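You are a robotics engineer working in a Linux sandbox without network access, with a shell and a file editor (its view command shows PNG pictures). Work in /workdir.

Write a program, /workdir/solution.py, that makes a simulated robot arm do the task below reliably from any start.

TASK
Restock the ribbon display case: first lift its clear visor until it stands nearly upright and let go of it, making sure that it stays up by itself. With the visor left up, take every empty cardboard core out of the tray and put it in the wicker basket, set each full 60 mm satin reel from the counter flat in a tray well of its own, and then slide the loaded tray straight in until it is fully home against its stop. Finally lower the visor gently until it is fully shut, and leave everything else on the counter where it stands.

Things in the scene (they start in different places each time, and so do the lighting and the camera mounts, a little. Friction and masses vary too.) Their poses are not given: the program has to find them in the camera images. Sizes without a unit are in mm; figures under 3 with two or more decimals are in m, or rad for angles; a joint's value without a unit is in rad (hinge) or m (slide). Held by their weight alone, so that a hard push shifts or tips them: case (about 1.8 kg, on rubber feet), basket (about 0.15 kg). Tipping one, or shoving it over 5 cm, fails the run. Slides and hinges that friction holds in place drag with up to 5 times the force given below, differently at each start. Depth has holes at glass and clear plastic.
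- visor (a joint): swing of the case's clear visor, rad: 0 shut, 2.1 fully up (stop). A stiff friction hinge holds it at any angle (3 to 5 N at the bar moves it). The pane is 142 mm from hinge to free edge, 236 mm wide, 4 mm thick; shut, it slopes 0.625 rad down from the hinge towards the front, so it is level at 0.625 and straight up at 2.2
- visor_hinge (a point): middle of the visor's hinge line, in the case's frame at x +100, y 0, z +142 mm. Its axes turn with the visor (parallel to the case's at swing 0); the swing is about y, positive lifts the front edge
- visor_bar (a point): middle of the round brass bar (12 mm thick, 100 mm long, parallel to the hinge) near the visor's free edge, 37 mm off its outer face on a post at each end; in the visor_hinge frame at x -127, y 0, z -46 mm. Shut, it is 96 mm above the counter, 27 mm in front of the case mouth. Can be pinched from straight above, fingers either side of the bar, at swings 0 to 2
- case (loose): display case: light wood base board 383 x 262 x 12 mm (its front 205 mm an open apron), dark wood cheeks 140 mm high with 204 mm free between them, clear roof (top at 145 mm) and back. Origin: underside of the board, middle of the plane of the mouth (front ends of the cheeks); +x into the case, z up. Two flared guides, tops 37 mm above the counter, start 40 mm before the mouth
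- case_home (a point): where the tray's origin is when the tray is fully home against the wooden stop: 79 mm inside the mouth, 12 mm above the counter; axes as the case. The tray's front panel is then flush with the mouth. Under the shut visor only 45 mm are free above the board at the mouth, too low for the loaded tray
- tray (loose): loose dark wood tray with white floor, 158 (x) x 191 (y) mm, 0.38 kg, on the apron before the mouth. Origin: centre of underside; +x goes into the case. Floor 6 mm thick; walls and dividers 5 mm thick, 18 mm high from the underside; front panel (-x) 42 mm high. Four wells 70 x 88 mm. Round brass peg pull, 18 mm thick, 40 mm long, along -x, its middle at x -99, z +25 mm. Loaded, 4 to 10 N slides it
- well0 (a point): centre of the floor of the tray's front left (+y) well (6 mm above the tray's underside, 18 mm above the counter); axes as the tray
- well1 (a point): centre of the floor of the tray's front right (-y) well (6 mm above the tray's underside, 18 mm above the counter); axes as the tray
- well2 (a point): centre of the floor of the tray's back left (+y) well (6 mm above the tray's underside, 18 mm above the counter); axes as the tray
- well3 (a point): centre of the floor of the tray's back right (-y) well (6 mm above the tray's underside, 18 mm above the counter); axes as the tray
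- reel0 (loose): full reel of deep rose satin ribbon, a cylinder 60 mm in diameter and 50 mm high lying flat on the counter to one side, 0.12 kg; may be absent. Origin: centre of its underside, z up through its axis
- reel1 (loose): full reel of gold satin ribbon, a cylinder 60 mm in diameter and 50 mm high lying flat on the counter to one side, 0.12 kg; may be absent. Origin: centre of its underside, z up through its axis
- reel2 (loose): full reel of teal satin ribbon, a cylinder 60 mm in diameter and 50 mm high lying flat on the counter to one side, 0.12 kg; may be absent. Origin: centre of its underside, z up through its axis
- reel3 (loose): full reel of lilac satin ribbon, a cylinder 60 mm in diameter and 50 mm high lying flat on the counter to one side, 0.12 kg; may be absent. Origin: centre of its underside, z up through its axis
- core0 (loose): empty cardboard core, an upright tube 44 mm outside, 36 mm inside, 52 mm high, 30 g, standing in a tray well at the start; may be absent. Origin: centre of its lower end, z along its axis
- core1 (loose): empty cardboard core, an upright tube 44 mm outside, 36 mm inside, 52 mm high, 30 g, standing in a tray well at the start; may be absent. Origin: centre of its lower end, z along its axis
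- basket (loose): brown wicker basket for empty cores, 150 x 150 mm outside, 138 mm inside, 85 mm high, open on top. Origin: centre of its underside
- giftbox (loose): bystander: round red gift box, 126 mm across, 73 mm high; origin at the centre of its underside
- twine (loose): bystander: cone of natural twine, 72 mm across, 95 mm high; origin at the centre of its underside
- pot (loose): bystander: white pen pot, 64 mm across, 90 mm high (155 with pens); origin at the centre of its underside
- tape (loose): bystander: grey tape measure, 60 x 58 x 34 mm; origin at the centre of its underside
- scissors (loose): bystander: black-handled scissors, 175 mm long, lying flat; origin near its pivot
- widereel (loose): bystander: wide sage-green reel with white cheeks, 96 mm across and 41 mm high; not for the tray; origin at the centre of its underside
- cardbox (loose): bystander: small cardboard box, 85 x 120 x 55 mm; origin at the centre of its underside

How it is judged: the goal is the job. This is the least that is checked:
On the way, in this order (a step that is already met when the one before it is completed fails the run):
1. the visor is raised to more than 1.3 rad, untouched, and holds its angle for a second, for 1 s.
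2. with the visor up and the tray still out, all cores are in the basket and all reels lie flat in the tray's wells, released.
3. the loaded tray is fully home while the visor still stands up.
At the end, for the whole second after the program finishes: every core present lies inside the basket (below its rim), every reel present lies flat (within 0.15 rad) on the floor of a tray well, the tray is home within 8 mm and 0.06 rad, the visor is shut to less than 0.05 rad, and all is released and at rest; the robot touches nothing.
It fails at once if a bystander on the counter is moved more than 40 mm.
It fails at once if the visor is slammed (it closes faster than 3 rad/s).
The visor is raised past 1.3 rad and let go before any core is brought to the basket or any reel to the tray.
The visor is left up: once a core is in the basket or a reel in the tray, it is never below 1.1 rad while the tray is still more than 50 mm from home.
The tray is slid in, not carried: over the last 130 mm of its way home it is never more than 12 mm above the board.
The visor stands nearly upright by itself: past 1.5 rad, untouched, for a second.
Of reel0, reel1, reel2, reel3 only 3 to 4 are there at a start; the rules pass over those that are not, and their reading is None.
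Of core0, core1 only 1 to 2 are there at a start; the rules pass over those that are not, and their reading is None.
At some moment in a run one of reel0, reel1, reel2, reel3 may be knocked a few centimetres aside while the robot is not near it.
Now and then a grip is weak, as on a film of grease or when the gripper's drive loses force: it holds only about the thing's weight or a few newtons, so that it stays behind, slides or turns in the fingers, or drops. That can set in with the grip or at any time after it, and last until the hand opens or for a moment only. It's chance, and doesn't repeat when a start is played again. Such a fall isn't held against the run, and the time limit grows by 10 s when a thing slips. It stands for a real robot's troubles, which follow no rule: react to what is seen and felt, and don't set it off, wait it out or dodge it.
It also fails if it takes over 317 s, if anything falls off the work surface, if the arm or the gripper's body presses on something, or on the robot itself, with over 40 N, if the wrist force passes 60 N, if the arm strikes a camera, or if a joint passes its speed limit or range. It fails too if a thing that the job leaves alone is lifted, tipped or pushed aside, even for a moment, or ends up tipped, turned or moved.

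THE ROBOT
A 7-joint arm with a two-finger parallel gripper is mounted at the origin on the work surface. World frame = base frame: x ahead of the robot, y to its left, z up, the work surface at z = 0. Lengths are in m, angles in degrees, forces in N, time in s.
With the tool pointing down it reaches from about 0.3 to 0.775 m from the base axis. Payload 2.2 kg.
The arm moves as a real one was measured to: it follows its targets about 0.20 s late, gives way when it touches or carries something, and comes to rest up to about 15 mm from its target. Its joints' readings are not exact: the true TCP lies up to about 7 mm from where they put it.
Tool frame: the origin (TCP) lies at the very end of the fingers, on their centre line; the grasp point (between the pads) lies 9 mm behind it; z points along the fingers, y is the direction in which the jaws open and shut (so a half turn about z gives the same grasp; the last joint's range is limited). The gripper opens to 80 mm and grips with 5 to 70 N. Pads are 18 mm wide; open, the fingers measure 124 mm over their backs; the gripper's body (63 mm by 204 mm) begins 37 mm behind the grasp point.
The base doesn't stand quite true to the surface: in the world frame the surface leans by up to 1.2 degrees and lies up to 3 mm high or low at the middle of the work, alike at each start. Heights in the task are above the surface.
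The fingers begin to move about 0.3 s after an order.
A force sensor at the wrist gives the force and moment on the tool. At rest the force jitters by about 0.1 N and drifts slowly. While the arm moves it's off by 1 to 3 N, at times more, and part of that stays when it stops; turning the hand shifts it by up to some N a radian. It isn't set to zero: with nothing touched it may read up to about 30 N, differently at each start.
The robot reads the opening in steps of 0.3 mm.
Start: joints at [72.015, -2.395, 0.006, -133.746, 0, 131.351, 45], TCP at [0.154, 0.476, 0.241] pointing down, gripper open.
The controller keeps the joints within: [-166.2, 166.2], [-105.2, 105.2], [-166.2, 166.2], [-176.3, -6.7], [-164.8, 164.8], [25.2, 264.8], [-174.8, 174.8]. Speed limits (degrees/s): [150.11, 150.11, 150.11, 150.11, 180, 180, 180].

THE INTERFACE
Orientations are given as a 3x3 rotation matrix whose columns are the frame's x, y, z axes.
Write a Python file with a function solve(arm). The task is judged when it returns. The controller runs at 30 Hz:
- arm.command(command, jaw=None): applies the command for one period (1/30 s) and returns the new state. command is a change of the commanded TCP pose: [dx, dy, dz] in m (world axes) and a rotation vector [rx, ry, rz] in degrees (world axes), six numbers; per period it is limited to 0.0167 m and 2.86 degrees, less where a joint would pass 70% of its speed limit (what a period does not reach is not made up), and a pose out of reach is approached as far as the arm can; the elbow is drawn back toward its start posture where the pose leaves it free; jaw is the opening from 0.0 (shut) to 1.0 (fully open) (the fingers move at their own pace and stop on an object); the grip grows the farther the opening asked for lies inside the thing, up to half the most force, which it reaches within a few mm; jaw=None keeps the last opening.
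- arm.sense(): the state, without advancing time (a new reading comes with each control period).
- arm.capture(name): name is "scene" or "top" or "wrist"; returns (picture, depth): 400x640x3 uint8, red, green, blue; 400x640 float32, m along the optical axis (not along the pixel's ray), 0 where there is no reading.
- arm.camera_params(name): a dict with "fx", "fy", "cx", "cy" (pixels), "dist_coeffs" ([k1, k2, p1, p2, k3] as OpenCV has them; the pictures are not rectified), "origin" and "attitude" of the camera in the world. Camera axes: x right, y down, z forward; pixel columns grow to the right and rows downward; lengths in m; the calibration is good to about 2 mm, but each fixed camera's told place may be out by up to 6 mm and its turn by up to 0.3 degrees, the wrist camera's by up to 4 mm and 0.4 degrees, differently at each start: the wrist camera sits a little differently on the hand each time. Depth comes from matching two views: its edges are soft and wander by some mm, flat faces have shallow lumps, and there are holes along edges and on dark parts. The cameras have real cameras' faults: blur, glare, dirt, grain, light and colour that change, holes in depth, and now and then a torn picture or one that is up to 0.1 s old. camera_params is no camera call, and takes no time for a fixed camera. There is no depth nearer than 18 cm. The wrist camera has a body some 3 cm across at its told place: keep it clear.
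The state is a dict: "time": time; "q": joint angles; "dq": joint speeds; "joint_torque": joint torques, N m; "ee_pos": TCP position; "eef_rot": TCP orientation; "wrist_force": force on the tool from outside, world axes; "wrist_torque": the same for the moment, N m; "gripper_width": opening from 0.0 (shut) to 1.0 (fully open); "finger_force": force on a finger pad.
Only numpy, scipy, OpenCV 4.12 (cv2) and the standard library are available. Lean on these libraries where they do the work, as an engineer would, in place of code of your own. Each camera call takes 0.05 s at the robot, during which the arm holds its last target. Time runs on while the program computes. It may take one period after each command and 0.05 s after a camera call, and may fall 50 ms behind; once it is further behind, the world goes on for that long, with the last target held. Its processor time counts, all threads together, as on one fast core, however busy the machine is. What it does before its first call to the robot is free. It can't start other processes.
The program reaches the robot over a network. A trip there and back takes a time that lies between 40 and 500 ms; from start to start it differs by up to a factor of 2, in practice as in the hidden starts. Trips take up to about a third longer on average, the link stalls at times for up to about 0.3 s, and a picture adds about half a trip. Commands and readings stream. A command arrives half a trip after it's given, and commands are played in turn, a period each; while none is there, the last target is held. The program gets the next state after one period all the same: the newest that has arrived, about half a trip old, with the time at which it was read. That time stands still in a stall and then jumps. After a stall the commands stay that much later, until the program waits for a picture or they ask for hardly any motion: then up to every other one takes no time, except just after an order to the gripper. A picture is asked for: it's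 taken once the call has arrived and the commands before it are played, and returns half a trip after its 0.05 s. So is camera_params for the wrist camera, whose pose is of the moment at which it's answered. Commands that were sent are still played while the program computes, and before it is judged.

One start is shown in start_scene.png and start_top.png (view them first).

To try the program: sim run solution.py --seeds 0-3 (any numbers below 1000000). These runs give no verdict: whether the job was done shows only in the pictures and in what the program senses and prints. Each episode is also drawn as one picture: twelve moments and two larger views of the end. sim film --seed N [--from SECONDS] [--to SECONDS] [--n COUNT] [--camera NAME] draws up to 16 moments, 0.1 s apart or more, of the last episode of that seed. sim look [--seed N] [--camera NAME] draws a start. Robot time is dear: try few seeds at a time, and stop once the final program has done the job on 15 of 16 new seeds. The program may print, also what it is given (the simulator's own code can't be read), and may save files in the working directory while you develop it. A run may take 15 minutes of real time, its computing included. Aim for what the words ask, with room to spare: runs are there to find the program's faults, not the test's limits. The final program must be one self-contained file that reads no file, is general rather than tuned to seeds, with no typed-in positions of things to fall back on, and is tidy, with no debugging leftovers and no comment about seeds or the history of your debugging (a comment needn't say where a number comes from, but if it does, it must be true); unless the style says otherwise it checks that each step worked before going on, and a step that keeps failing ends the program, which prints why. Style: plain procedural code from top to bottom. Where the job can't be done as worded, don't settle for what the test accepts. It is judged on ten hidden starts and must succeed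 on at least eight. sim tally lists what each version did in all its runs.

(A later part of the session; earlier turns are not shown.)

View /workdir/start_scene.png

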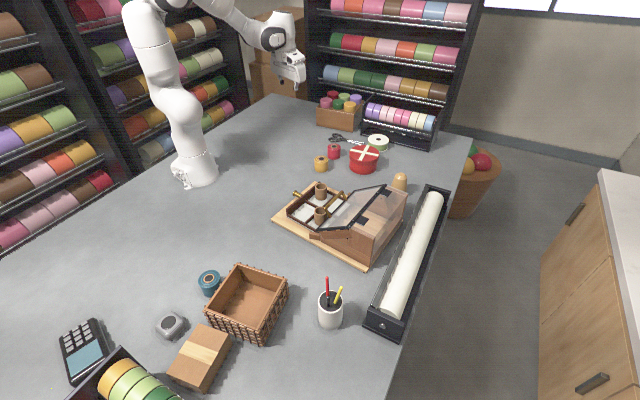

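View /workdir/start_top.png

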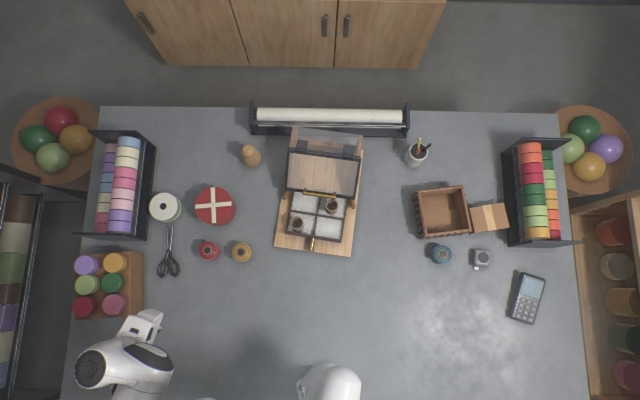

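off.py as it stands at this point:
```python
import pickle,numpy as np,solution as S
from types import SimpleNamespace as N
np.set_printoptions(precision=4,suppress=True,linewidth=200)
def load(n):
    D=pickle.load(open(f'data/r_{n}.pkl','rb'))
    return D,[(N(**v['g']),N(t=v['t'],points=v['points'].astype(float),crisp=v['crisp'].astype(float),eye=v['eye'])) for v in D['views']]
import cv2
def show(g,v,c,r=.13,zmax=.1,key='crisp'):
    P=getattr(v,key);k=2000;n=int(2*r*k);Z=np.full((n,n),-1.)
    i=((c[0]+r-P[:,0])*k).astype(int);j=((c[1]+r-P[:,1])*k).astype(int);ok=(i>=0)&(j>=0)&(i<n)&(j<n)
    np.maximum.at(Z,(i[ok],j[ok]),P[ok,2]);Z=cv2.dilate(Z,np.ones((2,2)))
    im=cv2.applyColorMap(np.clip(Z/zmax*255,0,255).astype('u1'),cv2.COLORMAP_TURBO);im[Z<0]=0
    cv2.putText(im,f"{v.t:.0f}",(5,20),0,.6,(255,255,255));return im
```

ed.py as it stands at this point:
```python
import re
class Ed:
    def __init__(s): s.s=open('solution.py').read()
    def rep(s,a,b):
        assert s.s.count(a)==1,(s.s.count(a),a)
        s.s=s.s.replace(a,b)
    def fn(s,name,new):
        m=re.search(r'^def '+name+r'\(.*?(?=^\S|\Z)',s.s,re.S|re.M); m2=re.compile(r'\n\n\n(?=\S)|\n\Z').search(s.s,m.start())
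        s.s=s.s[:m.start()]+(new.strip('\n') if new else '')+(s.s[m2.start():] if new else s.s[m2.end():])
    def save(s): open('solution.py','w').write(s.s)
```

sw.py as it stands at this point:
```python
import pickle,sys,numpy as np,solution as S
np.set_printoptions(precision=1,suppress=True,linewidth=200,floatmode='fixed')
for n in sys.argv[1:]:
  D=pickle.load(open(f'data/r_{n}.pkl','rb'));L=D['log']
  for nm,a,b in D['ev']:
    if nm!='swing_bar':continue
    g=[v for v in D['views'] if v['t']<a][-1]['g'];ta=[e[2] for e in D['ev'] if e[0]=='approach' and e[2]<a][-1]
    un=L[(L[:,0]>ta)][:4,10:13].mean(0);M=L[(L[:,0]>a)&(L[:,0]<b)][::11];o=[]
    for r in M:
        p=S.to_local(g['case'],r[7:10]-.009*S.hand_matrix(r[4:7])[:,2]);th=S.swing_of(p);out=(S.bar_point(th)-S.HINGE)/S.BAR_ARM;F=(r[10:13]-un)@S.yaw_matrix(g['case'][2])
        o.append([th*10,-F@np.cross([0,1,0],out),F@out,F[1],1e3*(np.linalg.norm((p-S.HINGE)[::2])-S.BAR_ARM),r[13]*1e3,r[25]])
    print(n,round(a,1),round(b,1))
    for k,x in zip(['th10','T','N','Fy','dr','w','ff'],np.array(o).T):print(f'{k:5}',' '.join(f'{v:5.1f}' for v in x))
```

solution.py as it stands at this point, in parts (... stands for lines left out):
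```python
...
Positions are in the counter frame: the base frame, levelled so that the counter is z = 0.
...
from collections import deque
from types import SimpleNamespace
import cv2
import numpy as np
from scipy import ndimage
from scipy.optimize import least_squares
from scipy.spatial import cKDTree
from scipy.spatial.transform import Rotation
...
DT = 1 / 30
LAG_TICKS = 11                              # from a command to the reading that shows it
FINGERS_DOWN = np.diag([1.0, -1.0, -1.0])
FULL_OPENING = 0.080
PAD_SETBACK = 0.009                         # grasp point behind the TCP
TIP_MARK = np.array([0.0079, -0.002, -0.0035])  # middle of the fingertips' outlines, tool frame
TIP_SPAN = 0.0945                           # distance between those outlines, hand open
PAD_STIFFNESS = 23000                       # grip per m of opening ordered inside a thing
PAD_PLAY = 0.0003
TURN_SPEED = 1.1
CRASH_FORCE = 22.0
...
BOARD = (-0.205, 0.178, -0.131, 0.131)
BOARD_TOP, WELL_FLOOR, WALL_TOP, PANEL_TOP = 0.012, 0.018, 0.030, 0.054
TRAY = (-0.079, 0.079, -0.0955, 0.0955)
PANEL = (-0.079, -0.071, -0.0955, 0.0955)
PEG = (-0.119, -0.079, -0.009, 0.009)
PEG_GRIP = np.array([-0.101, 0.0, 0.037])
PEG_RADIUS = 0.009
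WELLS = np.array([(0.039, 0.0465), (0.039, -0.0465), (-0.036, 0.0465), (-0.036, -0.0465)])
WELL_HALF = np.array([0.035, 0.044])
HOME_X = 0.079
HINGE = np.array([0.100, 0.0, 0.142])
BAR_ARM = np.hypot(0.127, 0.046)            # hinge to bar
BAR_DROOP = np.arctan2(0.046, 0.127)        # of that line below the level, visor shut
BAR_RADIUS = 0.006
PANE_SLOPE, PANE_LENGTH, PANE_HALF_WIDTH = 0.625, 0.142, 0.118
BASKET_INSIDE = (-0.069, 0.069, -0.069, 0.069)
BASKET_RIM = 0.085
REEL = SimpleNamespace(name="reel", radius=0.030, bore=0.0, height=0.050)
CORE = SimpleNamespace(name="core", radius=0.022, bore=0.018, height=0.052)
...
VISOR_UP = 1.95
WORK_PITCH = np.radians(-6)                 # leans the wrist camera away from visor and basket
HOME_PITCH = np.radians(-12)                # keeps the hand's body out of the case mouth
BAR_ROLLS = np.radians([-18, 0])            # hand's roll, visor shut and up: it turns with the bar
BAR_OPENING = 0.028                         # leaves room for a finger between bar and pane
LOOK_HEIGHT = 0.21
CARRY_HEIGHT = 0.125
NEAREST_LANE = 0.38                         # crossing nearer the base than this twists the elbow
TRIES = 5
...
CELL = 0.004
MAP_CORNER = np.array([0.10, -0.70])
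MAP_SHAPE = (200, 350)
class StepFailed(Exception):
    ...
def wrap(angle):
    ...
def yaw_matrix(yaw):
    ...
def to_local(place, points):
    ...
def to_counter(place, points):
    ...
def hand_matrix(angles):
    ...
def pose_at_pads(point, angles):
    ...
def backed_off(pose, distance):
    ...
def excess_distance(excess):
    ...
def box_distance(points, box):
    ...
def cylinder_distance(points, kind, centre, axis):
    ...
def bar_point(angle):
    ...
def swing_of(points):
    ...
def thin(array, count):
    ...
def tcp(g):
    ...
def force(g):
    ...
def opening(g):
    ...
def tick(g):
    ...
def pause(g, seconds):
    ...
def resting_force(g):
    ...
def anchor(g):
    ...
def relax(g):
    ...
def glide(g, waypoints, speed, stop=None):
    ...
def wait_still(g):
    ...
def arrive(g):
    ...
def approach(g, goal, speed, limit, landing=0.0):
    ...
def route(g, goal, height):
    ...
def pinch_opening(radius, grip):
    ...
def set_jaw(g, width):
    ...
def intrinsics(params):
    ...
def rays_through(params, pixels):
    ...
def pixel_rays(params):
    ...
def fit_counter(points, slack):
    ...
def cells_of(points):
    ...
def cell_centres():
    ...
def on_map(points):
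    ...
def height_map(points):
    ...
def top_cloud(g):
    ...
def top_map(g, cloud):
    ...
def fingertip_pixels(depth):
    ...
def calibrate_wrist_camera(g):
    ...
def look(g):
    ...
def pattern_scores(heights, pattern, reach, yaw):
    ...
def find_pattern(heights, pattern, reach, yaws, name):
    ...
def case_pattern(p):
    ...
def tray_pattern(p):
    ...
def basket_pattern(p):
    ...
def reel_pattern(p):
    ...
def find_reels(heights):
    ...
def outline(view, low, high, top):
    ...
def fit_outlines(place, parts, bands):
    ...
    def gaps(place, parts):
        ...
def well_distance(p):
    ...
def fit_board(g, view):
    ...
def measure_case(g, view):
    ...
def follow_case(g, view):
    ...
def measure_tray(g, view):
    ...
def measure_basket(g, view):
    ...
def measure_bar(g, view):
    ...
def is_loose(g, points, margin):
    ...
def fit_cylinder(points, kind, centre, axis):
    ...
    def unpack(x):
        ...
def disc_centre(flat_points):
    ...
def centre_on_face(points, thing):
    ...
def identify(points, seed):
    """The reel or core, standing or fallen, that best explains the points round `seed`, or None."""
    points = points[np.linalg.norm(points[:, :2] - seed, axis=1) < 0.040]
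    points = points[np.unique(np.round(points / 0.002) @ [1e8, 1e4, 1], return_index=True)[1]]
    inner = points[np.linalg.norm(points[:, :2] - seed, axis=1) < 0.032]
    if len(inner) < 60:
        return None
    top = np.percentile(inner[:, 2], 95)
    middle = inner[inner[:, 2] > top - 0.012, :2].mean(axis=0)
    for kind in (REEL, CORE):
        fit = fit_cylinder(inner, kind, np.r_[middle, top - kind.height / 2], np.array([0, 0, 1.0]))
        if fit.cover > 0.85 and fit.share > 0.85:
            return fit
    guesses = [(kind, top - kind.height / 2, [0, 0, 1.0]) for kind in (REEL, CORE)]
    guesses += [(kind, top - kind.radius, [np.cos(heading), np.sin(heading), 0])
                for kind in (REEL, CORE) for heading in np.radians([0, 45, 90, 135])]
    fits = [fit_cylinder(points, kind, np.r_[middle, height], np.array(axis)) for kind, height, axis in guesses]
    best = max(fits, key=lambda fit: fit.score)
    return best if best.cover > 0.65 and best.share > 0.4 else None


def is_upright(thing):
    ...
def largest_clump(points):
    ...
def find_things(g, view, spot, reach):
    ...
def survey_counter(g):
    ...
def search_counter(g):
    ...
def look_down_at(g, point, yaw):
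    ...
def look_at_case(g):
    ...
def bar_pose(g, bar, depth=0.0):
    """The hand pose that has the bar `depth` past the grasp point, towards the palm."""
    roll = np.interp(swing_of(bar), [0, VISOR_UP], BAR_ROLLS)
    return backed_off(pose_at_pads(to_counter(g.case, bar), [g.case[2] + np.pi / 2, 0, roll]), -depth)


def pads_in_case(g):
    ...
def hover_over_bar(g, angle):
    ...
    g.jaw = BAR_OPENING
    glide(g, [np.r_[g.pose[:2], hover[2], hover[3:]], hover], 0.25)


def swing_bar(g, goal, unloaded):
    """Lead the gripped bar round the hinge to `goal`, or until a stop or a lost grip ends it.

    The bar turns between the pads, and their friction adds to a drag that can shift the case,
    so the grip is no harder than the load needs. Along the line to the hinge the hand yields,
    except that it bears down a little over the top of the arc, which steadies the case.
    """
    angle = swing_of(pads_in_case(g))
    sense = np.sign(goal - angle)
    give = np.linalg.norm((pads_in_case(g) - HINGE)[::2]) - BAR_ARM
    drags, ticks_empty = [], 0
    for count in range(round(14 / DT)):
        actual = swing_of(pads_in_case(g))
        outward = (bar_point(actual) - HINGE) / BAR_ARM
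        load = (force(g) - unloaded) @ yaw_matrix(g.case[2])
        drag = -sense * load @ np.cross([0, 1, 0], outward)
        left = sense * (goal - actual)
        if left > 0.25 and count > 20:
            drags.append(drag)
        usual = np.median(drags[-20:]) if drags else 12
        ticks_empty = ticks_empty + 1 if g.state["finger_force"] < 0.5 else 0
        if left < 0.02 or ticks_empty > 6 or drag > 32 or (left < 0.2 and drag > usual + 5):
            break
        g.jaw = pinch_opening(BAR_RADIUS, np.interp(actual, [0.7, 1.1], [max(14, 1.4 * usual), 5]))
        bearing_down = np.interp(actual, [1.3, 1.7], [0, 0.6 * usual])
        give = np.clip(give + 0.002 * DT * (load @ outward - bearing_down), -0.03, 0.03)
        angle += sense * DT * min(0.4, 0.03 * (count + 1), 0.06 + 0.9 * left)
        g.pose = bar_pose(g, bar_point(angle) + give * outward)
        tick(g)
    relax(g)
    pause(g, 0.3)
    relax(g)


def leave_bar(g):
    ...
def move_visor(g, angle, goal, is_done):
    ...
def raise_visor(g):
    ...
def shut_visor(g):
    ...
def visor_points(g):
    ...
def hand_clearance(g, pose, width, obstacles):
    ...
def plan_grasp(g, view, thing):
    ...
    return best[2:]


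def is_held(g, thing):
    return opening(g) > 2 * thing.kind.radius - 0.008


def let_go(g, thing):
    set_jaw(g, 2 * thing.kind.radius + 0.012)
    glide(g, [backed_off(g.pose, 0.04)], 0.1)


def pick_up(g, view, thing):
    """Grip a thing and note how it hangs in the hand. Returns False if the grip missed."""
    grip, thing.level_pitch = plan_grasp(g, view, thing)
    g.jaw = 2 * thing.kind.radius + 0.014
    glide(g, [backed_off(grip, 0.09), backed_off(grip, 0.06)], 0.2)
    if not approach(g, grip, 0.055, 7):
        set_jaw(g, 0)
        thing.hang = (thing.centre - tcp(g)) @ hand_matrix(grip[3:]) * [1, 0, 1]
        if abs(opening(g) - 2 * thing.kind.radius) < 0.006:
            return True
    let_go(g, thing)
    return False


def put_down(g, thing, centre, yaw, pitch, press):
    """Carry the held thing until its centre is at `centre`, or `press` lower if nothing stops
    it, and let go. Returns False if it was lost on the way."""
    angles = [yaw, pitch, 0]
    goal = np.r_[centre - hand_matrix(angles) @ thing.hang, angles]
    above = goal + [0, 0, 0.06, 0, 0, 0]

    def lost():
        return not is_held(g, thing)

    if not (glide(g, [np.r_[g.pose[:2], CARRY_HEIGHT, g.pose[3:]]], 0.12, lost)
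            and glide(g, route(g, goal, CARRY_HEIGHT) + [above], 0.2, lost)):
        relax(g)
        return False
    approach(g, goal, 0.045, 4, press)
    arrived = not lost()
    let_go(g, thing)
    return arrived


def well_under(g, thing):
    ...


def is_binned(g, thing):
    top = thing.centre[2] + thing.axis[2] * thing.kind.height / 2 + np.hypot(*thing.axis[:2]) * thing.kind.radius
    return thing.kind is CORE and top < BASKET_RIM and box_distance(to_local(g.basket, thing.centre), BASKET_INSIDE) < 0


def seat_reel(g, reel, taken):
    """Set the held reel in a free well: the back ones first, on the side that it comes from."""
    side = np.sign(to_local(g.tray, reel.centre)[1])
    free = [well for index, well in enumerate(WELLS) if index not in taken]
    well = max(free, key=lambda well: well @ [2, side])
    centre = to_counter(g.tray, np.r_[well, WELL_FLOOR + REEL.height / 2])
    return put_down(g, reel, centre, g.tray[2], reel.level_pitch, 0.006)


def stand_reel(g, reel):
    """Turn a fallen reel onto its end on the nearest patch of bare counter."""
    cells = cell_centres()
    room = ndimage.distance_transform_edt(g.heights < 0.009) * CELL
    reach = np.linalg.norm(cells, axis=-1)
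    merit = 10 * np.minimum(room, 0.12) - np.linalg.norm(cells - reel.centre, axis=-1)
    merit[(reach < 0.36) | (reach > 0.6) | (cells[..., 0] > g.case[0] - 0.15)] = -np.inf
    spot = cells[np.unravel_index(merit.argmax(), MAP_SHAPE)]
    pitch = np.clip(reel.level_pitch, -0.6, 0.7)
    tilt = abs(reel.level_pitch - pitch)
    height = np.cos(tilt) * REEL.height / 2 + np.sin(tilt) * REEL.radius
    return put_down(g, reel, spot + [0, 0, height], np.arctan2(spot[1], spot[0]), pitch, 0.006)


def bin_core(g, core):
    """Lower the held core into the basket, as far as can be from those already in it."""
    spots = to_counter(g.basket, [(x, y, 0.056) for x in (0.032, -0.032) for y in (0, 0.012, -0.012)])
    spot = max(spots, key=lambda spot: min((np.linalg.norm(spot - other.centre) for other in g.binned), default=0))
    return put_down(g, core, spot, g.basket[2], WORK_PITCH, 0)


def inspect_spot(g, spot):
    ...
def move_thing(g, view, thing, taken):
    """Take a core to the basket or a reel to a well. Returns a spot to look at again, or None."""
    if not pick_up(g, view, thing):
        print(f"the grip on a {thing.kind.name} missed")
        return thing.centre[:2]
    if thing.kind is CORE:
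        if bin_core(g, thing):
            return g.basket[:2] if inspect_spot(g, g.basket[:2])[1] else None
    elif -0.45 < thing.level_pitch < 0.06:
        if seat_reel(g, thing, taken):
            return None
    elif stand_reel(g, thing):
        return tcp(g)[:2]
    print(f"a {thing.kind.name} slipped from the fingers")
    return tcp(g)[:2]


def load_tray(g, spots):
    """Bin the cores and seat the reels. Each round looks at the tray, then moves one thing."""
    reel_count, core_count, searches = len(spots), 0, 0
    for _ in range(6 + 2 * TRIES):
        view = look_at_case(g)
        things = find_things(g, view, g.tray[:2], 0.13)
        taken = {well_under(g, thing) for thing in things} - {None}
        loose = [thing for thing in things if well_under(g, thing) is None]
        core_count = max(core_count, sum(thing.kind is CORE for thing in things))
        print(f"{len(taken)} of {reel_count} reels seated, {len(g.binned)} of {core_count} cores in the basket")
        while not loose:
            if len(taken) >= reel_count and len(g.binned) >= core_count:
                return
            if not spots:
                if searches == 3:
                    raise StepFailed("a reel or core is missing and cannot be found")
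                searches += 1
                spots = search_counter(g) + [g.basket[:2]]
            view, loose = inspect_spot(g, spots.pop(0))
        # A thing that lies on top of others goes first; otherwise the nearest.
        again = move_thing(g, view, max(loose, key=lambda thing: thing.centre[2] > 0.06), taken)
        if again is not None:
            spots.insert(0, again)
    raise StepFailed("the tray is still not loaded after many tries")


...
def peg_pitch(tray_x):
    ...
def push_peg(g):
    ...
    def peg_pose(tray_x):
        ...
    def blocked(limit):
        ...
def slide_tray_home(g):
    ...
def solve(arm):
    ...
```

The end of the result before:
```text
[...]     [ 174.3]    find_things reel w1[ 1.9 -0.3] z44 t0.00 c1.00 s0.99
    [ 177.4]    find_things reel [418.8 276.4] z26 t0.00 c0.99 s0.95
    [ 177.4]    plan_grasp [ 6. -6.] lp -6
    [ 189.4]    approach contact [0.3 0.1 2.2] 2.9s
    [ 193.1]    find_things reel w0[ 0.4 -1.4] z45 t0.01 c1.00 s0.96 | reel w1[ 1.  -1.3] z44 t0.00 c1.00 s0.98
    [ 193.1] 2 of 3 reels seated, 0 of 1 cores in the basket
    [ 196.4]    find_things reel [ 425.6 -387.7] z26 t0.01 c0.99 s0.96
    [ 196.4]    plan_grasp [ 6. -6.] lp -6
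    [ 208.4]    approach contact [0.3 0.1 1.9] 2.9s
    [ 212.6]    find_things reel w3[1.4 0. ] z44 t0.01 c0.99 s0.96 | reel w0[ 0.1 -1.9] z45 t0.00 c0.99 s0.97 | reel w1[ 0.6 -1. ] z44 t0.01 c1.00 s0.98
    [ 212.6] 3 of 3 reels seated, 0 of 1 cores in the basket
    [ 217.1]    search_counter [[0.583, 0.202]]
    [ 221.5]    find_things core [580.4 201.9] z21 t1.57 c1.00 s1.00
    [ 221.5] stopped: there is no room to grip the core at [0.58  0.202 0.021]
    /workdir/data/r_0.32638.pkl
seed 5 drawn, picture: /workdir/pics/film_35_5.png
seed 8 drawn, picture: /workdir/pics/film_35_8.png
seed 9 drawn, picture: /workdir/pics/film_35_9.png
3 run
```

```bash
cd /workdir; grep -A28 'seed 8: ' o.txt | tail -23|cut -c1-150; sim film --seed 8 --from 12 --to 36 --n 16 --camera wrist; python3 - <<'E'
from off import *
D,V=load('0.32638');g,v=V[-1]
cv2.imwrite('m.png',show(g,v,[.58,.2],r=.17));t=S.find_things(g,v,np.array([.58,.2]),.09)[0];print(t,g.case,g.basket)
hc=S.hand_clearance
def f(g,p,w,o): r=hc(g,p,w,o);print(np.degrees(p[3:5]).round(),round(p[2],3),round(r*1e3,1));return r
S.hand_clearance=f
try:S.plan_grasp(g,v,t)
except Exception as e:print(e)
E
```

View /workdir/m.png

```text
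                                                       ~~~~~~~~^^^^^^^^^^^^^^^^^^^^
    OSError: [Errno 27] File too large
    [   5.9]    measure_tray case [624.2  29.5  76.1] tray-in-case [-76.4  -2.7] -23 z 9.5
    [   9.0]    measure_bar [-27.4   0.   96.3] off [-0.2  0.  -0.1]
    [   9.0] visor at 0.003 rad
    [  12.4]    approach  [-0.1 -0.1  1. ] 2.4s
    [  17.1]    approach  [ 0.6  0.1 -1.4] 2.4s
    [  19.1]    measure_bar [-27.4   0.   96.5] off [-0.2  0.  -0.1]
    [  19.1] visor at 0.004 rad
    [  22.6]    approach  [ 0.3 -0.   1.7] 2.6s
    [  29.8]    swing_bar [110.1   0.5 270.7]
    [  35.2]    approach  [-1.9 -0.1  1.9] 4.6s
    [  37.4]    measure_bar [ 82.3   0.  276.3] off [-0.1  0.   0.4]
    [  37.4] visor at 1.787 rad
    [  42.1]    approach  [-1.8  0.4  0.5] 3.7s
    [  44.8]    swing_bar [105.1   0.3 261.3]
    [  48.8]    approach  [-1.8 -0.4 -1.4] 3.2s
    [  50.7]    measure_bar [103.3   0.  277.6] off [0.  0.  0.6]
    [  50.7] visor at 1.942 rad
    [  52.1]    measure_bar [103.1   0.  277.6] off [0.  0.  0.5]
    [  55.4]    measure_tray case [650.6  33.1  71.8] tray-in-case [-76.7  -2.6] -21 z 9.7
    [  55.4]    find_things core w2[-6.2 -2.4] z45 t0.01 c1.00 s1.00 | core w1[-4.8 -7.7] z45 t0.01 c1.00 s1.00
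    [  55.4] 0 of 3 reels seated, 0 of 2 cores in the basket
picture: /workdir/pics/part_1_8.png
namespace(kind=namespace(name='core', radius=0.022, bore=0.018, height=0.052), centre=array([0.5804, 0.2019, 0.0213]), axis=array([ 0.9937, -0.1118,  0.0027]), cover=np.float64(1.0), share=np.float64(0.9990485252140818), score=np.float64(1050.0)) [0.6416 0.0024 0.0813] [0.5793 0.3491 0.291 ]
[6. 0.] 0.012 -28.0
[6. 0.] 0.012 -28.0
[-6.  0.] 0.012 -26.9
[-6.  0.] 0.012 -26.9
[-18.   0.] 0.012 -25.8
[-18.   0.] 0.012 -25.8
[  6. -12.] 0.012 -29.8
[  6. -12.] 0.012 -29.8
[ 6. 12.] 0.012 -28.2
[ 6. 12.] 0.012 -28.2
[ -6. -12.] 0.012 -28.9
[ -6. -12.] 0.012 -28.9
[-18. -12.] 0.012 -28.7
[-18. -12.] 0.012 -28.7
[-6. 12.] 0.012 -27.7
[-6. 12.] 0.012 -27.7
[6. 0.] 0.017 -23.2
[6. 0.] 0.017 -23.2
[-18.  12.] 0.012 -21.0
[-18.  12.] 0.012 -21.0
[-6.  0.] 0.017 -23.2
[-6.  0.] 0.017 -23.2
[ 6. 24.] 0.013 -29.7
[ 6. 24.] 0.013 -29.7
[-18.   0.] 0.017 -22.4
[-18.   0.] 0.017 -22.4
[-6. 24.] 0.013 -23.9
[-6. 24.] 0.013 -23.9
[  6. -12.] 0.017 -24.9
[  6. -12.] 0.017 -24.9
[ 6. 12.] 0.017 -25.0
[ 6. 12.] 0.017 -25.0
[ -6. -12.] 0.017 -24.6
[ -6. -12.] 0.017 -24.6
[-18.  24.] 0.013 -16.7
[-18.  24.] 0.013 -16.7
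[-18. -12.] 0.017 -24.8
[-18. -12.] 0.017 -24.8
[-6. 12.] 0.017 -23.5
[-6. 12.] 0.017 -23.5
[-18.  12.] 0.017 -19.6
[-18.  12.] 0.017 -19.6
[  6. -24.] 0.013 -30.8
[  6. -24.] 0.013 -30.8
[-18. -24.] 0.013 -30.2
[-18. -24.] 0.013 -30.2
[ -6. -24.] 0.013 -30.5
[ -6. -24.] 0.013 -30.5
[ 6. 24.] 0.018 -28.8
[ 6. 24.] 0.018 -28.8
[-6. 24.] 0.018 -22.9
[-6. 24.] 0.018 -22.9
[-18.  24.] 0.018 -16.6
[-18.  24.] 0.018 -16.6
[162. -12.] 0.012 -21.0
[162.   0.] 0.012 -25.8
[162. -12.] 0.012 -21.0
[162.   0.] 0.012 -25.8
[  6. -24.] 0.018 -27.4
[  6. -24.] 0.018 -27.4
[-18. -24.] 0.018 -28.1
[-18. -24.] 0.018 -28.1
[ -6. -24.] 0.018 -28.5
[ -6. -24.] 0.018 -28.5
[162. -24.] 0.013 -16.7
[162. -24.] 0.013 -16.7
[-18. -36.] 0.014 -31.8
[-18. -36.] 0.014 -31.8
[  6. -36.] 0.014 -31.6
[  6. -36.] 0.014 -31.6
[ -6. -36.] 0.014 -31.6
[ -6. -36.] 0.014 -31.6
[162.  12.] 0.012 -28.7
[162.  12.] 0.012 -28.7
[162. -12.] 0.017 -19.6
[162.   0.] 0.017 -22.4
[162. -12.] 0.017 -19.6
[162.   0.] 0.017 -22.4
[162. -36.] 0.014 -31.6
[162. -36.] 0.014 -31.6
[162. -24.] 0.018 -16.6
[162. -24.] 0.018 -16.6
[-18. -36.] 0.019 -31.9
[-18. -36.] 0.019 -31.9
[  6. -36.] 0.019 -31.5
[  6. -36.] 0.019 -31.5
[ -6. -36.] 0.019 -31.8
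[ -6. -36.] 0.019 -31.8
[162.  12.] 0.017 -24.8
[162.  12.] 0.017 -24.8
[162. -36.] 0.019 -31.4
[162. -36.] 0.019 -31.4
[162.  24.] 0.013 -30.2
[162.  24.] 0.013 -30.2
[162.  24.] 0.018 -28.1
[162.  24.] 0.018 -28.1
there is no room to grip the core at [0.58  0.202 0.021]
```

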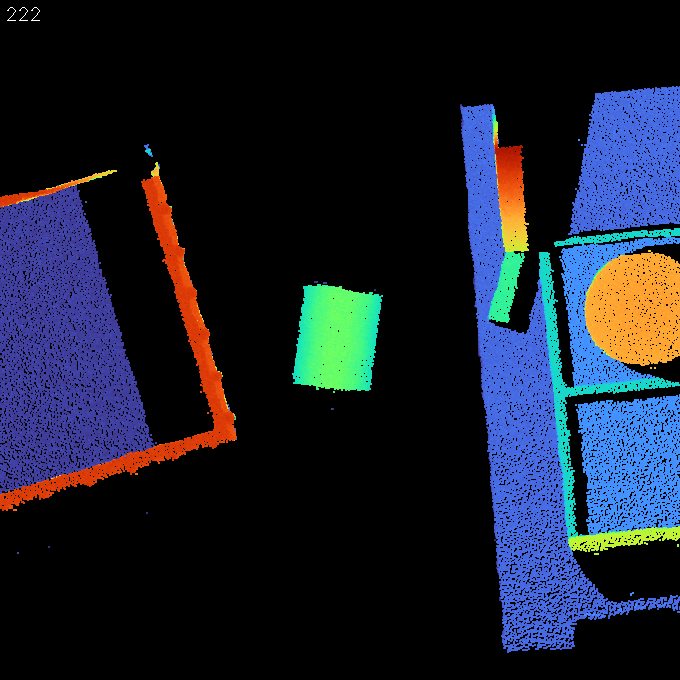

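```bash
cd /workdir; cp solution.py v1.py; python3 - <<'E'
from ed import Ed
import re
e=Ed()
e.s=re.sub(r"BAR_ROLLS = .*\n","TWIST_FROM, TWIST_TO = 1.25, 1.82           # visor angles between which the hand turns with the bar\nBAR_ROLLS = np.radians([-18, -35, 0])       # hand's roll at shut and at those two angles\n",e.s)
e.rep("np.interp(swing_of(bar), [0, VISOR_UP], BAR_ROLLS)","np.interp(swing_of(bar), [0, TWIST_FROM, TWIST_TO], BAR_ROLLS)")
e.rep("        g.jaw = pinch_opening(BAR_RADIUS, np.interp(actual, [0.7, 1.1], [max(14, 1.4 * usual), 5]))\n",
"""        light = np.interp(actual, [0.5, 0.9], [max(14, 1.4 * usual), 6])
        g.jaw = pinch_opening(BAR_RADIUS, 35 if TWIST_FROM < angle < TWIST_TO - 0.04 else light)
""")
e.rep('''    The bar turns between the pads, and their friction adds to a drag that can shift the case,
    so the grip is no harder than the load needs. Along the line to the hinge the hand yields,
    except that it bears down a little over the top of the arc, which steadies the case.
''','''    A stiff hinge can drag the case along, most easily high in the arc. There the hand grips
    hard and turns a little faster than the bar, so that the pads' friction helps; elsewhere that
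    friction hinders, and the grip is light. Along the line to the hinge the hand yields, except
    that it bears down near the top, which steadies the case.
''')
e.fn('plan_grasp','''
def grasp_options(g, thing):
    """Ways to grip a thing: (yaw, pitch, grasp point, width gripped, pitch that sets it upright)."""
    across = thing.centre + 0.009 * thing.axis[2] * thing.axis
    diameter = 2 * thing.kind.radius
    if is_upright(thing):
        return [(g.tray[2] + turn, pitch, across, diameter, pitch)
                for turn in np.radians(np.arange(-90, 91, 15)) for pitch in (WORK_PITCH, np.radians(-18))]
    heading, tilt = np.arctan2(thing.axis[1], thing.axis[0]), np.arccos(thing.axis[2])
    skews, pitches = np.radians([-12, 0, 12]), np.radians(np.arange(-36, 25, 12))
    options = [(heading + half_turn + skew, pitch, across, diameter, pitch - sign * lean)
               for half_turn, sign in ((0, 1), (np.pi, -1)) for skew in skews for pitch in pitches
               for lean in (tilt, tilt - np.pi)]
    if thing.kind is REEL:
        options = [option for option in options if -0.6 < option[-1] < 1.4]
    if tilt > 1.3:
        ends = thing.centre + [0, 0, 0.014]
        options += [(heading + quarter_turn + skew, pitch, ends, thing.kind.height, None)
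                    for quarter_turn in (-np.pi / 2, np.pi / 2) for skew in skews for pitch in pitches[2:-1]]
    return options


def can_seat(upright_pitch):
    """Whether there is room over the tray for the hand at the pitch that holds a reel upright."""
    return upright_pitch is not None and -0.35 < upright_pitch < 0.06


def plan_grasp(g, view, thing):
    """Choose the grip that has room to spare and leaves the least to do afterwards."""
    near = view.crisp[(view.crisp[:, 2] > 0.008) & (np.linalg.norm(view.crisp - thing.centre, axis=1) < 0.16)]
    near = near[cylinder_distance(near, thing.kind, thing.centre, thing.axis) > 0.005]
    obstacles = np.vstack([one_per_cube(near, 0.005), visor_points(g)])
    bearing = np.arctan2(thing.centre[1], thing.centre[0])
    grasps = []
    for yaw, pitch, point, width, upright_pitch in grasp_options(g, thing):
        yaw = bearing + wrap(yaw - bearing)
        if not -2.0 < yaw - bearing < 2.6:  # range of the last joint
            continue
        effort = 0.002 * abs(yaw - g.tray[2])
        # Fingers that point far outwards straighten the wrist, and the arm then swings about.
        effort += 0.01 * max(-np.sin(pitch) * np.cos(yaw - bearing) - 0.1, 0)
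        if upright_pitch is None:
            effort += 0.004 if thing.kind is CORE else 0.025
        elif thing.kind is REEL:
            effort += 0.006 * abs(upright_pitch - WORK_PITCH) + (0 if can_seat(upright_pitch) else 0.004)
        if thing.kind is CORE:
            effort += 0.006 * abs(pitch - WORK_PITCH)
        grasps += [SimpleNamespace(pose=pose_at_pads(point + [0, 0, rise], [yaw, pitch, 0]), width=width,
                                   upright_pitch=upright_pitch, effort=effort + 0.4 * rise)
                   for rise in (0, 0.005)]
    best = None
    for grasp in sorted(grasps, key=lambda grasp: grasp.effort):
        if best and best.merit > AMPLE_GAP - grasp.effort:
            break
        grasp.gap = hand_clearance(g, grasp.pose, grasp.width + JAW_MARGIN, obstacles)
        grasp.merit = min(grasp.gap, AMPLE_GAP) - grasp.effort + 3 * min(grasp.gap - 0.003, 0)
        if not best or grasp.merit > best.merit:
            best = grasp
    if not best or best.gap < -0.006:
        raise StepFailed(f"there is no room to grip the {thing.kind.name} at {np.round(thing.centre, 3)}")
    return best
''')
e.rep("TRIES = 5","JAW_MARGIN = 0.014                          # opening beyond a thing's width, to come and go\nAMPLE_GAP = 0.009\nTRIES = 5")
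e.rep('''def thin(''','''def one_per_cube(points, size):
    return points[np.unique(np.round(points / size) @ [1e8, 1e4, 1], return_index=True)[1]]


def thin(''')
e.rep('''    points = points[np.linalg.norm(points[:, :2] - seed, axis=1) < 0.040]
    points = points[np.unique(np.round(points / 0.002) @ [1e8, 1e4, 1], return_index=True)[1]]
''','''    points = one_per_cube(points[np.linalg.norm(points[:, :2] - seed, axis=1) < 0.040], 0.002)
''')
e.fn('is_held','')
e.fn('let_go','''
def let_go(g, grasp):
    set_jaw(g, grasp.width + JAW_MARGIN)
    glide(g, [backed_off(g.pose, 0.04)], 0.1)
''')
e.fn('pick_up','''
def pick_up(g, thing, grasp):
    """Grip a thing and note where its centre hangs in the hand. Returns False if the grip missed."""
    g.jaw = grasp.width + JAW_MARGIN
    glide(g, [backed_off(grasp.pose, 0.09), backed_off(grasp.pose, 0.06)], 0.2)
    if not approach(g, grasp.pose, 0.055, 7):
        set_jaw(g, 0)
        grasp.hang = (thing.centre - tcp(g)) @ hand_matrix(grasp.pose[3:]) * [1, 0, 1]
        if abs(opening(g) - grasp.width) < 0.006:
            return True
    let_go(g, grasp)
    return False
''')
e.rep("def put_down(g, thing,","def put_down(g, grasp,")
e.rep("@ thing.hang","@ grasp.hang")
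e.rep("return not is_held(g, thing)","return opening(g) < grasp.width - 0.008")
e.rep('''    let_go(g, thing)
    return arrived''','''    let_go(g, grasp)
    return arrived''')
e.rep("def seat_reel(g, reel, taken)","def seat_reel(g, reel, grasp, taken)")
e.rep("put_down(g, reel, centre, g.tray[2], reel.level_pitch, 0.006)","put_down(g, grasp, centre, g.tray[2], grasp.upright_pitch, 0.006)")
e.rep('''def stand_reel(g, reel):
    """Turn a fallen reel onto its end on the nearest patch of bare counter."""''','''def set_reel_aside(g, reel, grasp):
    """Put a fallen reel on the nearest patch of bare counter, on its end if the grip allows."""''')
e.rep('''    pitch = np.clip(reel.level_pitch, -0.6, 0.7)
    tilt = abs(reel.level_pitch - pitch)
''','''    if grasp.upright_pitch is None:
        pitch, tilt = grasp.pose[4], np.pi / 2
    else:
        pitch = np.clip(grasp.upright_pitch, -0.35, 0.7)
        tilt = abs(grasp.upright_pitch - pitch)
''')
e.rep("put_down(g, reel, spot +","put_down(g, grasp, spot +")
e.rep("def bin_core(g, core)","def bin_core(g, grasp)")
e.rep("put_down(g, core, spot, g.basket[2], WORK_PITCH, 0)","put_down(g, grasp, spot, g.basket[2], WORK_PITCH, 0)")
e.rep('''    if not pick_up(g, view, thing):''','''    grasp = plan_grasp(g, view, thing)
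    if not pick_up(g, thing, grasp):''')
e.rep("bin_core(g, thing)","bin_core(g, grasp)")
e.rep("elif -0.45 < thing.level_pitch < 0.06:","elif can_seat(grasp.upright_pitch):")
e.rep("seat_reel(g, thing, taken)","seat_reel(g, thing, grasp, taken)")
e.rep("stand_reel(g, thing)","set_reel_aside(g, thing, grasp)")
e.rep("        if again is not None:","        if again is not None and box_distance(to_local(g.tray, np.r_[again, 0]), TRAY) > 0:")
e.save()
w=open('wrap.txt').read()
w=w.replace("""f"{np.degrees(r[0][3:5]).round()} lp {np.degrees(r[1]):.0f}")""","""f"{np.degrees(r.pose[3:5]).round()} up {r.upright_pitch and round(np.degrees(r.upright_pitch))} gap {r.gap*1e3:.0f}")""")
w=w.replace("astype('f2' if 0 else 'f4')[v.points[:,2]>0.003]","astype('f4')[(v.points[:,2]>0.003)&(v.points[:,2]<.05)&(abs(v.points[:,2]-.012)>.003)&(abs(v.points[:,2]-.018)>.003)]")
open('wrap.txt','w').write(w)
E
cat > inj1.txt <<'E'
def load_tray(g,s): look_at_case(g)
def slide_tray_home(g): pass
E
cat solution.py wrap.txt inj1.txt > dev.py; sim run dev.py --seeds 8,5 > o.txt; cat o.txt; python3 sw.py $(grep -oP 'r_\K0\.\d+' o.txt);  python3 - <<'E'
from off import *
D,V=load('0.32638');g,v=V[-1];t=S.find_things(g,v,np.array([.58,.2]),.09)[0];print(S.plan_grasp(g,v,t))
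E
```

```text
seed 8: ran (122.84 s, 1.5 s of it while the program computed)
  peaks (forces smoothed over 0.04 s; joint_speed as a share of its limit): {'wrist_N': 20.8, 'joint_speed': 0.61}
  printed:
    [   6.0]    measure_tray case [624.4  29.3  77.2] tray-in-case [-76.7  -2.5] -25 z 9.5
    [   9.4]    measure_bar [-27.5   0.   96.3] off [-0.4  0.  -0.1]
    [   9.4] visor at 0.004 rad
    [  12.9]    approach  [-0.  -0.   0.9] 2.5s
    [  17.8]    approach  [-0.2  0.1 -1.2] 2.5s
    [  19.7]    measure_bar [-27.7   0.   96.2] off [-0.5  0.  -0.2]
    [  19.7] visor at 0.003 rad
    [  23.3]    approach  [ 0.4 -0.   1.6] 2.6s
    [  30.4]    swing_bar [111.4  -0.2 270.6]
    [  34.8]    approach  [-1.7 -0.2 -1.5] 3.5s
    [  36.7]    measure_bar [ 84.4   0.  276.6] off [-0.   0.   0.4]
    [  36.7] visor at 1.803 rad
    [  41.7]    approach  [-1.9 -0.   0.2] 4.0s
    [  44.2]    swing_bar [104.5   0.4 261.6]
    [  48.2]    approach  [-1.9 -0.4 -1.4] 3.2s
    [  50.1]    measure_bar [102.5   0.  277.5] off [0.  0.  0.5]
    [  50.1] visor at 1.937 rad
    [  51.6]    measure_bar [102.5   0.  277.6] off [0.  0.  0.5]
    [  55.0]    measure_tray case [650.1  32.2  73.5] tray-in-case [-75.8  -2.5] -19 z 9.7
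    [  59.5]    measure_bar [103.2   0.  277.5] off [0.  0.  0.5]
    [  59.5] visor at 1.942 rad
    [  62.9]    approach  [-1.   0.   1.5] 2.4s
    [  69.6]    swing_bar [-27.8   0.7 102.4]
    [  73.3]    approach  [ 0.8  0.1 -1.3] 2.8s
    [  75.1]    measure_bar [-32.    0.  108.9] off [-1.   0.  -0.3]
    [  75.1] visor at 0.102 rad
    [  78.8]    approach  [ 0.4 -0.   1.7] 2.7s
    [  81.2]    swing_bar [-27.   -0.1 101.1]
    [  84.9]    approach  [ 0.8  0.1 -1.2] 2.8s
    [  86.8]    measure_bar [-32.    0.  109.1] off [-0.9  0.  -0.2]
    [  86.8] visor at 0.103 rad
    [  90.3]    approach  [ 0.2 -0.1  1.1] 2.6s
    [  92.8]    swing_bar [-26.4  -0.1  99.6]
    [  96.5]    approach  [ 0.8  0.  -1.1] 2.8s
    [  98.4]    measure_bar [-31.9   0.  109.2] off [-0.8  0.  -0.2]
    [  98.4] visor at 0.104 rad
    [ 102.0]    approach  [ 0.4 -0.1  1.7] 2.7s
    [ 104.4]    swing_bar [-27.   -0.1 101.3]
    [ 108.1]    approach  [ 0.8  0.1 -1.2] 2.8s
    [ 109.9]    measure_bar [-32.   0. 109.] off [-1.   0.  -0.2]
    [ 109.9] visor at 0.103 rad
    [ 113.6]    approach  [ 0.4 -0.   1.6] 2.7s
    [ 116.0]    swing_bar [-27.   -0.1 100.9]
    [ 119.6]    approach  [ 0.8  0.1 -1.2] 2.9s
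    [ 121.5]    measure_bar [-32.    0.  109.1] off [-1.   0.  -0.2]
    [ 121.5] visor at 0.103 rad
    [ 121.5] stopped: the visor stays at 0.10 rad
    /workdir/data/r_0.34784.pkl
seed 5: ran (52.8 s, 1.27 s of it while the program computed)
  peaks (forces smoothed over 0.04 s; joint_speed as a share of its limit): {'wrist_N': 16.01, 'joint_speed': 0.61}
  printed:
    [   5.6]    measure_tray case [ 641.6   17.  -107.6] tray-in-case [-83.4  -2.9] -80 z 10.
    [   8.8]    measure_bar [-28.    0.   96.2] off [-0.9  0.  -0.3]
    [   8.8] visor at 0.004 rad
    [  12.6]    approach  [0.3 0.2 1.6] 2.7s
    [  19.6]    swing_bar [109.2  -1.8 272.6]
    [  24.7]    approach  [-1.9  0.1  2. ] 4.2s
    [  26.3]    measure_bar [ 96.2   0.  277.6] off [-0.   0.   0.6]
    [  26.3] visor at 1.891 rad
    [  27.7]    measure_bar [ 96.    0.  277.6] off [-0.   0.   0.6]
    [  31.1]    measure_tray case [ 652.8   15.5 -105.3] tray-in-case [-83.2  -2.9] -84 z 10.1
    [  35.4]    measure_bar [ 95.5   0.  277.6] off [-0.   0.   0.6]
    [  35.4] visor at 1.885 rad
    [  38.8]    approach  [-1.1 -0.2  0.9] 2.4s
    [  46.0]    swing_bar [-22.8   1.1  84.8]
    [  49.6]    approach  [ 0.4  0.1 -1.3] 2.8s
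    [  51.5]    measure_bar [-28.5   0.   96.1] off [-1.3  0.  -0.5]
    [  51.5] visor at 0.005 rad
    [  51.5] done
    /workdir/data/r_0.32578.pkl
seed 5 drawn, picture: /workdir/pics/film_37_5.png
seed 8 drawn, picture: /workdir/pics/film_37_8.png
2 run
0.34784 24.2 30.4
th10   -0.4  -0.4  -0.3   0.1   1.5   2.9   4.0   5.0   6.5   7.8   9.5  11.1  12.8  14.4  16.2  18.0  19.4
T      -2.3  -2.3   5.9  10.0   9.2   9.2   9.6   9.9   9.4   9.8   9.4   9.6   8.5   7.3   7.6   8.8   9.6
N       1.2   1.1   1.9   2.0   1.9   2.0   1.6   3.7   1.3   1.1   0.1  -5.3  -4.6  -3.2  -1.7   2.1   5.5
Fy     -0.3  -0.2  -0.1   0.1  -0.1  -0.1   0.0   0.8  -0.1   0.2  -0.1  -1.7  -1.7  -1.1  -0.6  -0.8   0.2
dr     -1.4  -1.3  -1.2  -1.5  -2.0  -2.1  -1.9  -1.9  -2.3  -1.3  -3.0  -4.1  -3.2  -2.5  -2.5  -3.5   0.8
w      11.3  11.3  11.3  11.3  11.3  11.3  11.3  11.3  11.3  11.6  11.6  10.9  10.9  10.9  10.9  11.6  11.6
ff     16.5  17.1  17.3  15.0  14.8  14.8  14.8  14.8  14.7  13.4  10.9  35.0  35.0  35.0  35.1   7.9   8.2
0.34784 42.6 44.2
th10   20.1  20.1  20.5  21.1  21.5
T       2.5   6.7   8.9   9.0   8.6
N       0.6   1.4   2.6   3.8   4.6
Fy      0.6  -0.2   0.7   2.1   0.6
dr     -7.0  -7.2  -6.4  -4.4  -3.0
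w      11.3  11.6  11.6  11.6  11.6
ff     16.5  10.3   8.2   8.3   8.3
0.34784 63.8 69.6
th10   19.5  19.5  19.5  19.0  17.4  15.8  14.2  12.7  11.2   9.7   8.2   6.8   5.3   3.8   2.3   1.1
T      -3.2  -1.2  -4.2  -5.7  -5.8  -6.6  -6.4  -7.2  -6.9  -6.8  -7.1  -6.7  -6.6  -7.2  -7.2 -18.0
N      -0.7   2.6   5.2   5.1   4.1   5.4   4.3   3.4   3.6   1.1  -1.5   0.6  -3.4  -1.4  -1.2   4.4
Fy      0.4   0.5   1.1   2.0   1.6   1.6   1.5   1.4   1.6   0.9   0.5  -0.1  -0.1  -0.3  -0.7   0.3
dr      1.8   1.7   1.3   0.7   0.6   0.6   0.9   1.2   1.7   1.8   2.3   2.0   1.3   0.7  -0.4  -0.9
w      11.3  11.6  11.6  10.9  10.9  10.9  10.9  11.6  11.6  11.6  11.6  11.6  11.6  11.6  11.3  11.3
ff     16.5  10.9   7.7  35.0  35.0  35.0  35.0   7.9   7.9   8.0   8.2   9.0  11.6  14.2  15.1  15.1
0.34784 79.8 81.2
th10    1.1   1.1   1.1   1.0
T      -2.0  -3.7 -10.8 -17.3
N       1.0   1.3   3.9   5.5
Fy      0.5   0.6   0.6   0.6
dr     -1.2  -1.3  -1.4  -1.3
w      11.3  11.3  11.3  11.3
ff     16.9  17.4  17.7  17.7
0.34784 91.3 92.8
th10    1.0   1.0   1.0   0.9
T      -2.8  -4.7 -11.2 -17.1
N       2.2   2.5   4.0   5.3
Fy      0.3   0.2   0.2   0.1
dr     -1.5  -1.6  -1.6  -1.5
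w      11.3  11.3  11.3  11.3
ff     16.9  17.3  17.7  17.7
0.34784 103.0 104.4
th10    1.1   1.1   1.1   1.1
T      -3.3  -4.9 -11.6 -18.0
N       2.2   2.3   3.6   5.2
Fy      0.2   0.3   0.3   0.2
dr     -1.4  -1.5  -1.5  -1.4
w      11.3  11.3  11.3  11.3
ff     16.9  17.4  17.7  17.7
0.34784 114.5 116.0
th10    1.1   1.1   1.1   1.1
T      -3.0  -4.2 -11.0 -14.6
N       2.0   2.1   3.7   4.6
Fy      0.5   0.6   0.5   0.6
dr     -1.3  -1.4  -1.4  -1.3
w      11.3  11.3  11.3  11.3
ff     16.9  17.4  17.7  17.7
0.32578 13.5 19.6
th10   -0.4  -0.4  -0.3   0.1   1.5   2.5   4.1   5.4   6.9   8.3  10.0  11.5  13.1  14.8  16.6  18.4  19.5
T      -3.1  -3.2   6.4   9.6   9.5   9.7  10.3   9.1   9.2   9.7   9.4   9.5   8.7   8.9   7.8   8.7   8.6
N       2.0   2.2   1.7   1.8   2.0   3.0   2.7   3.5  -1.6   1.5  -1.0  -5.3  -4.0  -3.1  -0.2   4.1   5.4
Fy     -0.3   0.3   0.0   0.3   0.8   0.6   0.5   0.3   1.1   0.2   0.3   0.5  -0.2   0.5  -0.3  -0.1  -0.7
dr     -0.7  -0.6  -0.5  -0.8  -1.2  -1.3  -1.1  -0.9  -0.3   0.4  -1.9  -2.1  -1.5  -1.3  -1.1   2.1   4.3
w      11.3  11.3  11.3  11.3  11.3  11.3  11.3  11.3  11.3  11.6  11.6  10.9  10.9  10.9  10.9  11.6  11.6
ff     16.4  17.0  17.1  14.6  14.3  14.3  14.3  14.3  14.3  11.7   9.4  35.0  35.0  35.0  35.0   7.5   7.5
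0.32578 39.8 46.0
th10   18.9  18.9  18.9  18.1  16.5  14.9  13.3  11.9  10.4   8.8   7.4   6.0   4.5   3.0   1.5   0.3  -0.2
T      -4.0  -1.1  -1.6  -5.7  -5.4  -5.1  -7.5  -6.4  -6.9  -5.9  -7.1  -7.3  -7.5  -8.0  -7.4  -7.5 -15.6
N      -2.1   4.3   5.9   5.9   5.5   4.9   3.3   2.2   3.3  -2.9   0.3   0.3  -1.9  -1.6   0.1  -0.7   3.5
Fy      0.4  -0.0   0.1   0.3   0.9   2.0   2.2   2.1   2.3   3.1   2.3   1.6   1.5   1.4   1.8   1.5   0.9
dr     -3.4  -3.7  -4.1  -4.3  -4.3  -4.2  -4.0  -3.1  -2.2  -1.2  -0.5  -0.5  -0.2  -0.5  -0.7  -0.5  -0.4
w      11.3  11.6  11.6  10.9  10.9  10.9  11.3  11.6  11.6  11.6  11.6  11.6  11.6  11.3  11.3  11.3  11.3
ff     16.4  10.7   7.5  35.0  35.0  35.0  17.4   7.5   7.4   7.6   7.6   9.6  12.3  14.5  14.5  14.4  14.4
namespace(pose=array([ 0.5806,  0.2037,  0.0265,  1.4588, -0.2094,  0.    ]), width=0.052, upright_pitch=None, effort=np.float64(0.007332847441203667), gap=np.float64(0.02122594247894602), merit=np.float64(0.001667152558796332))
```

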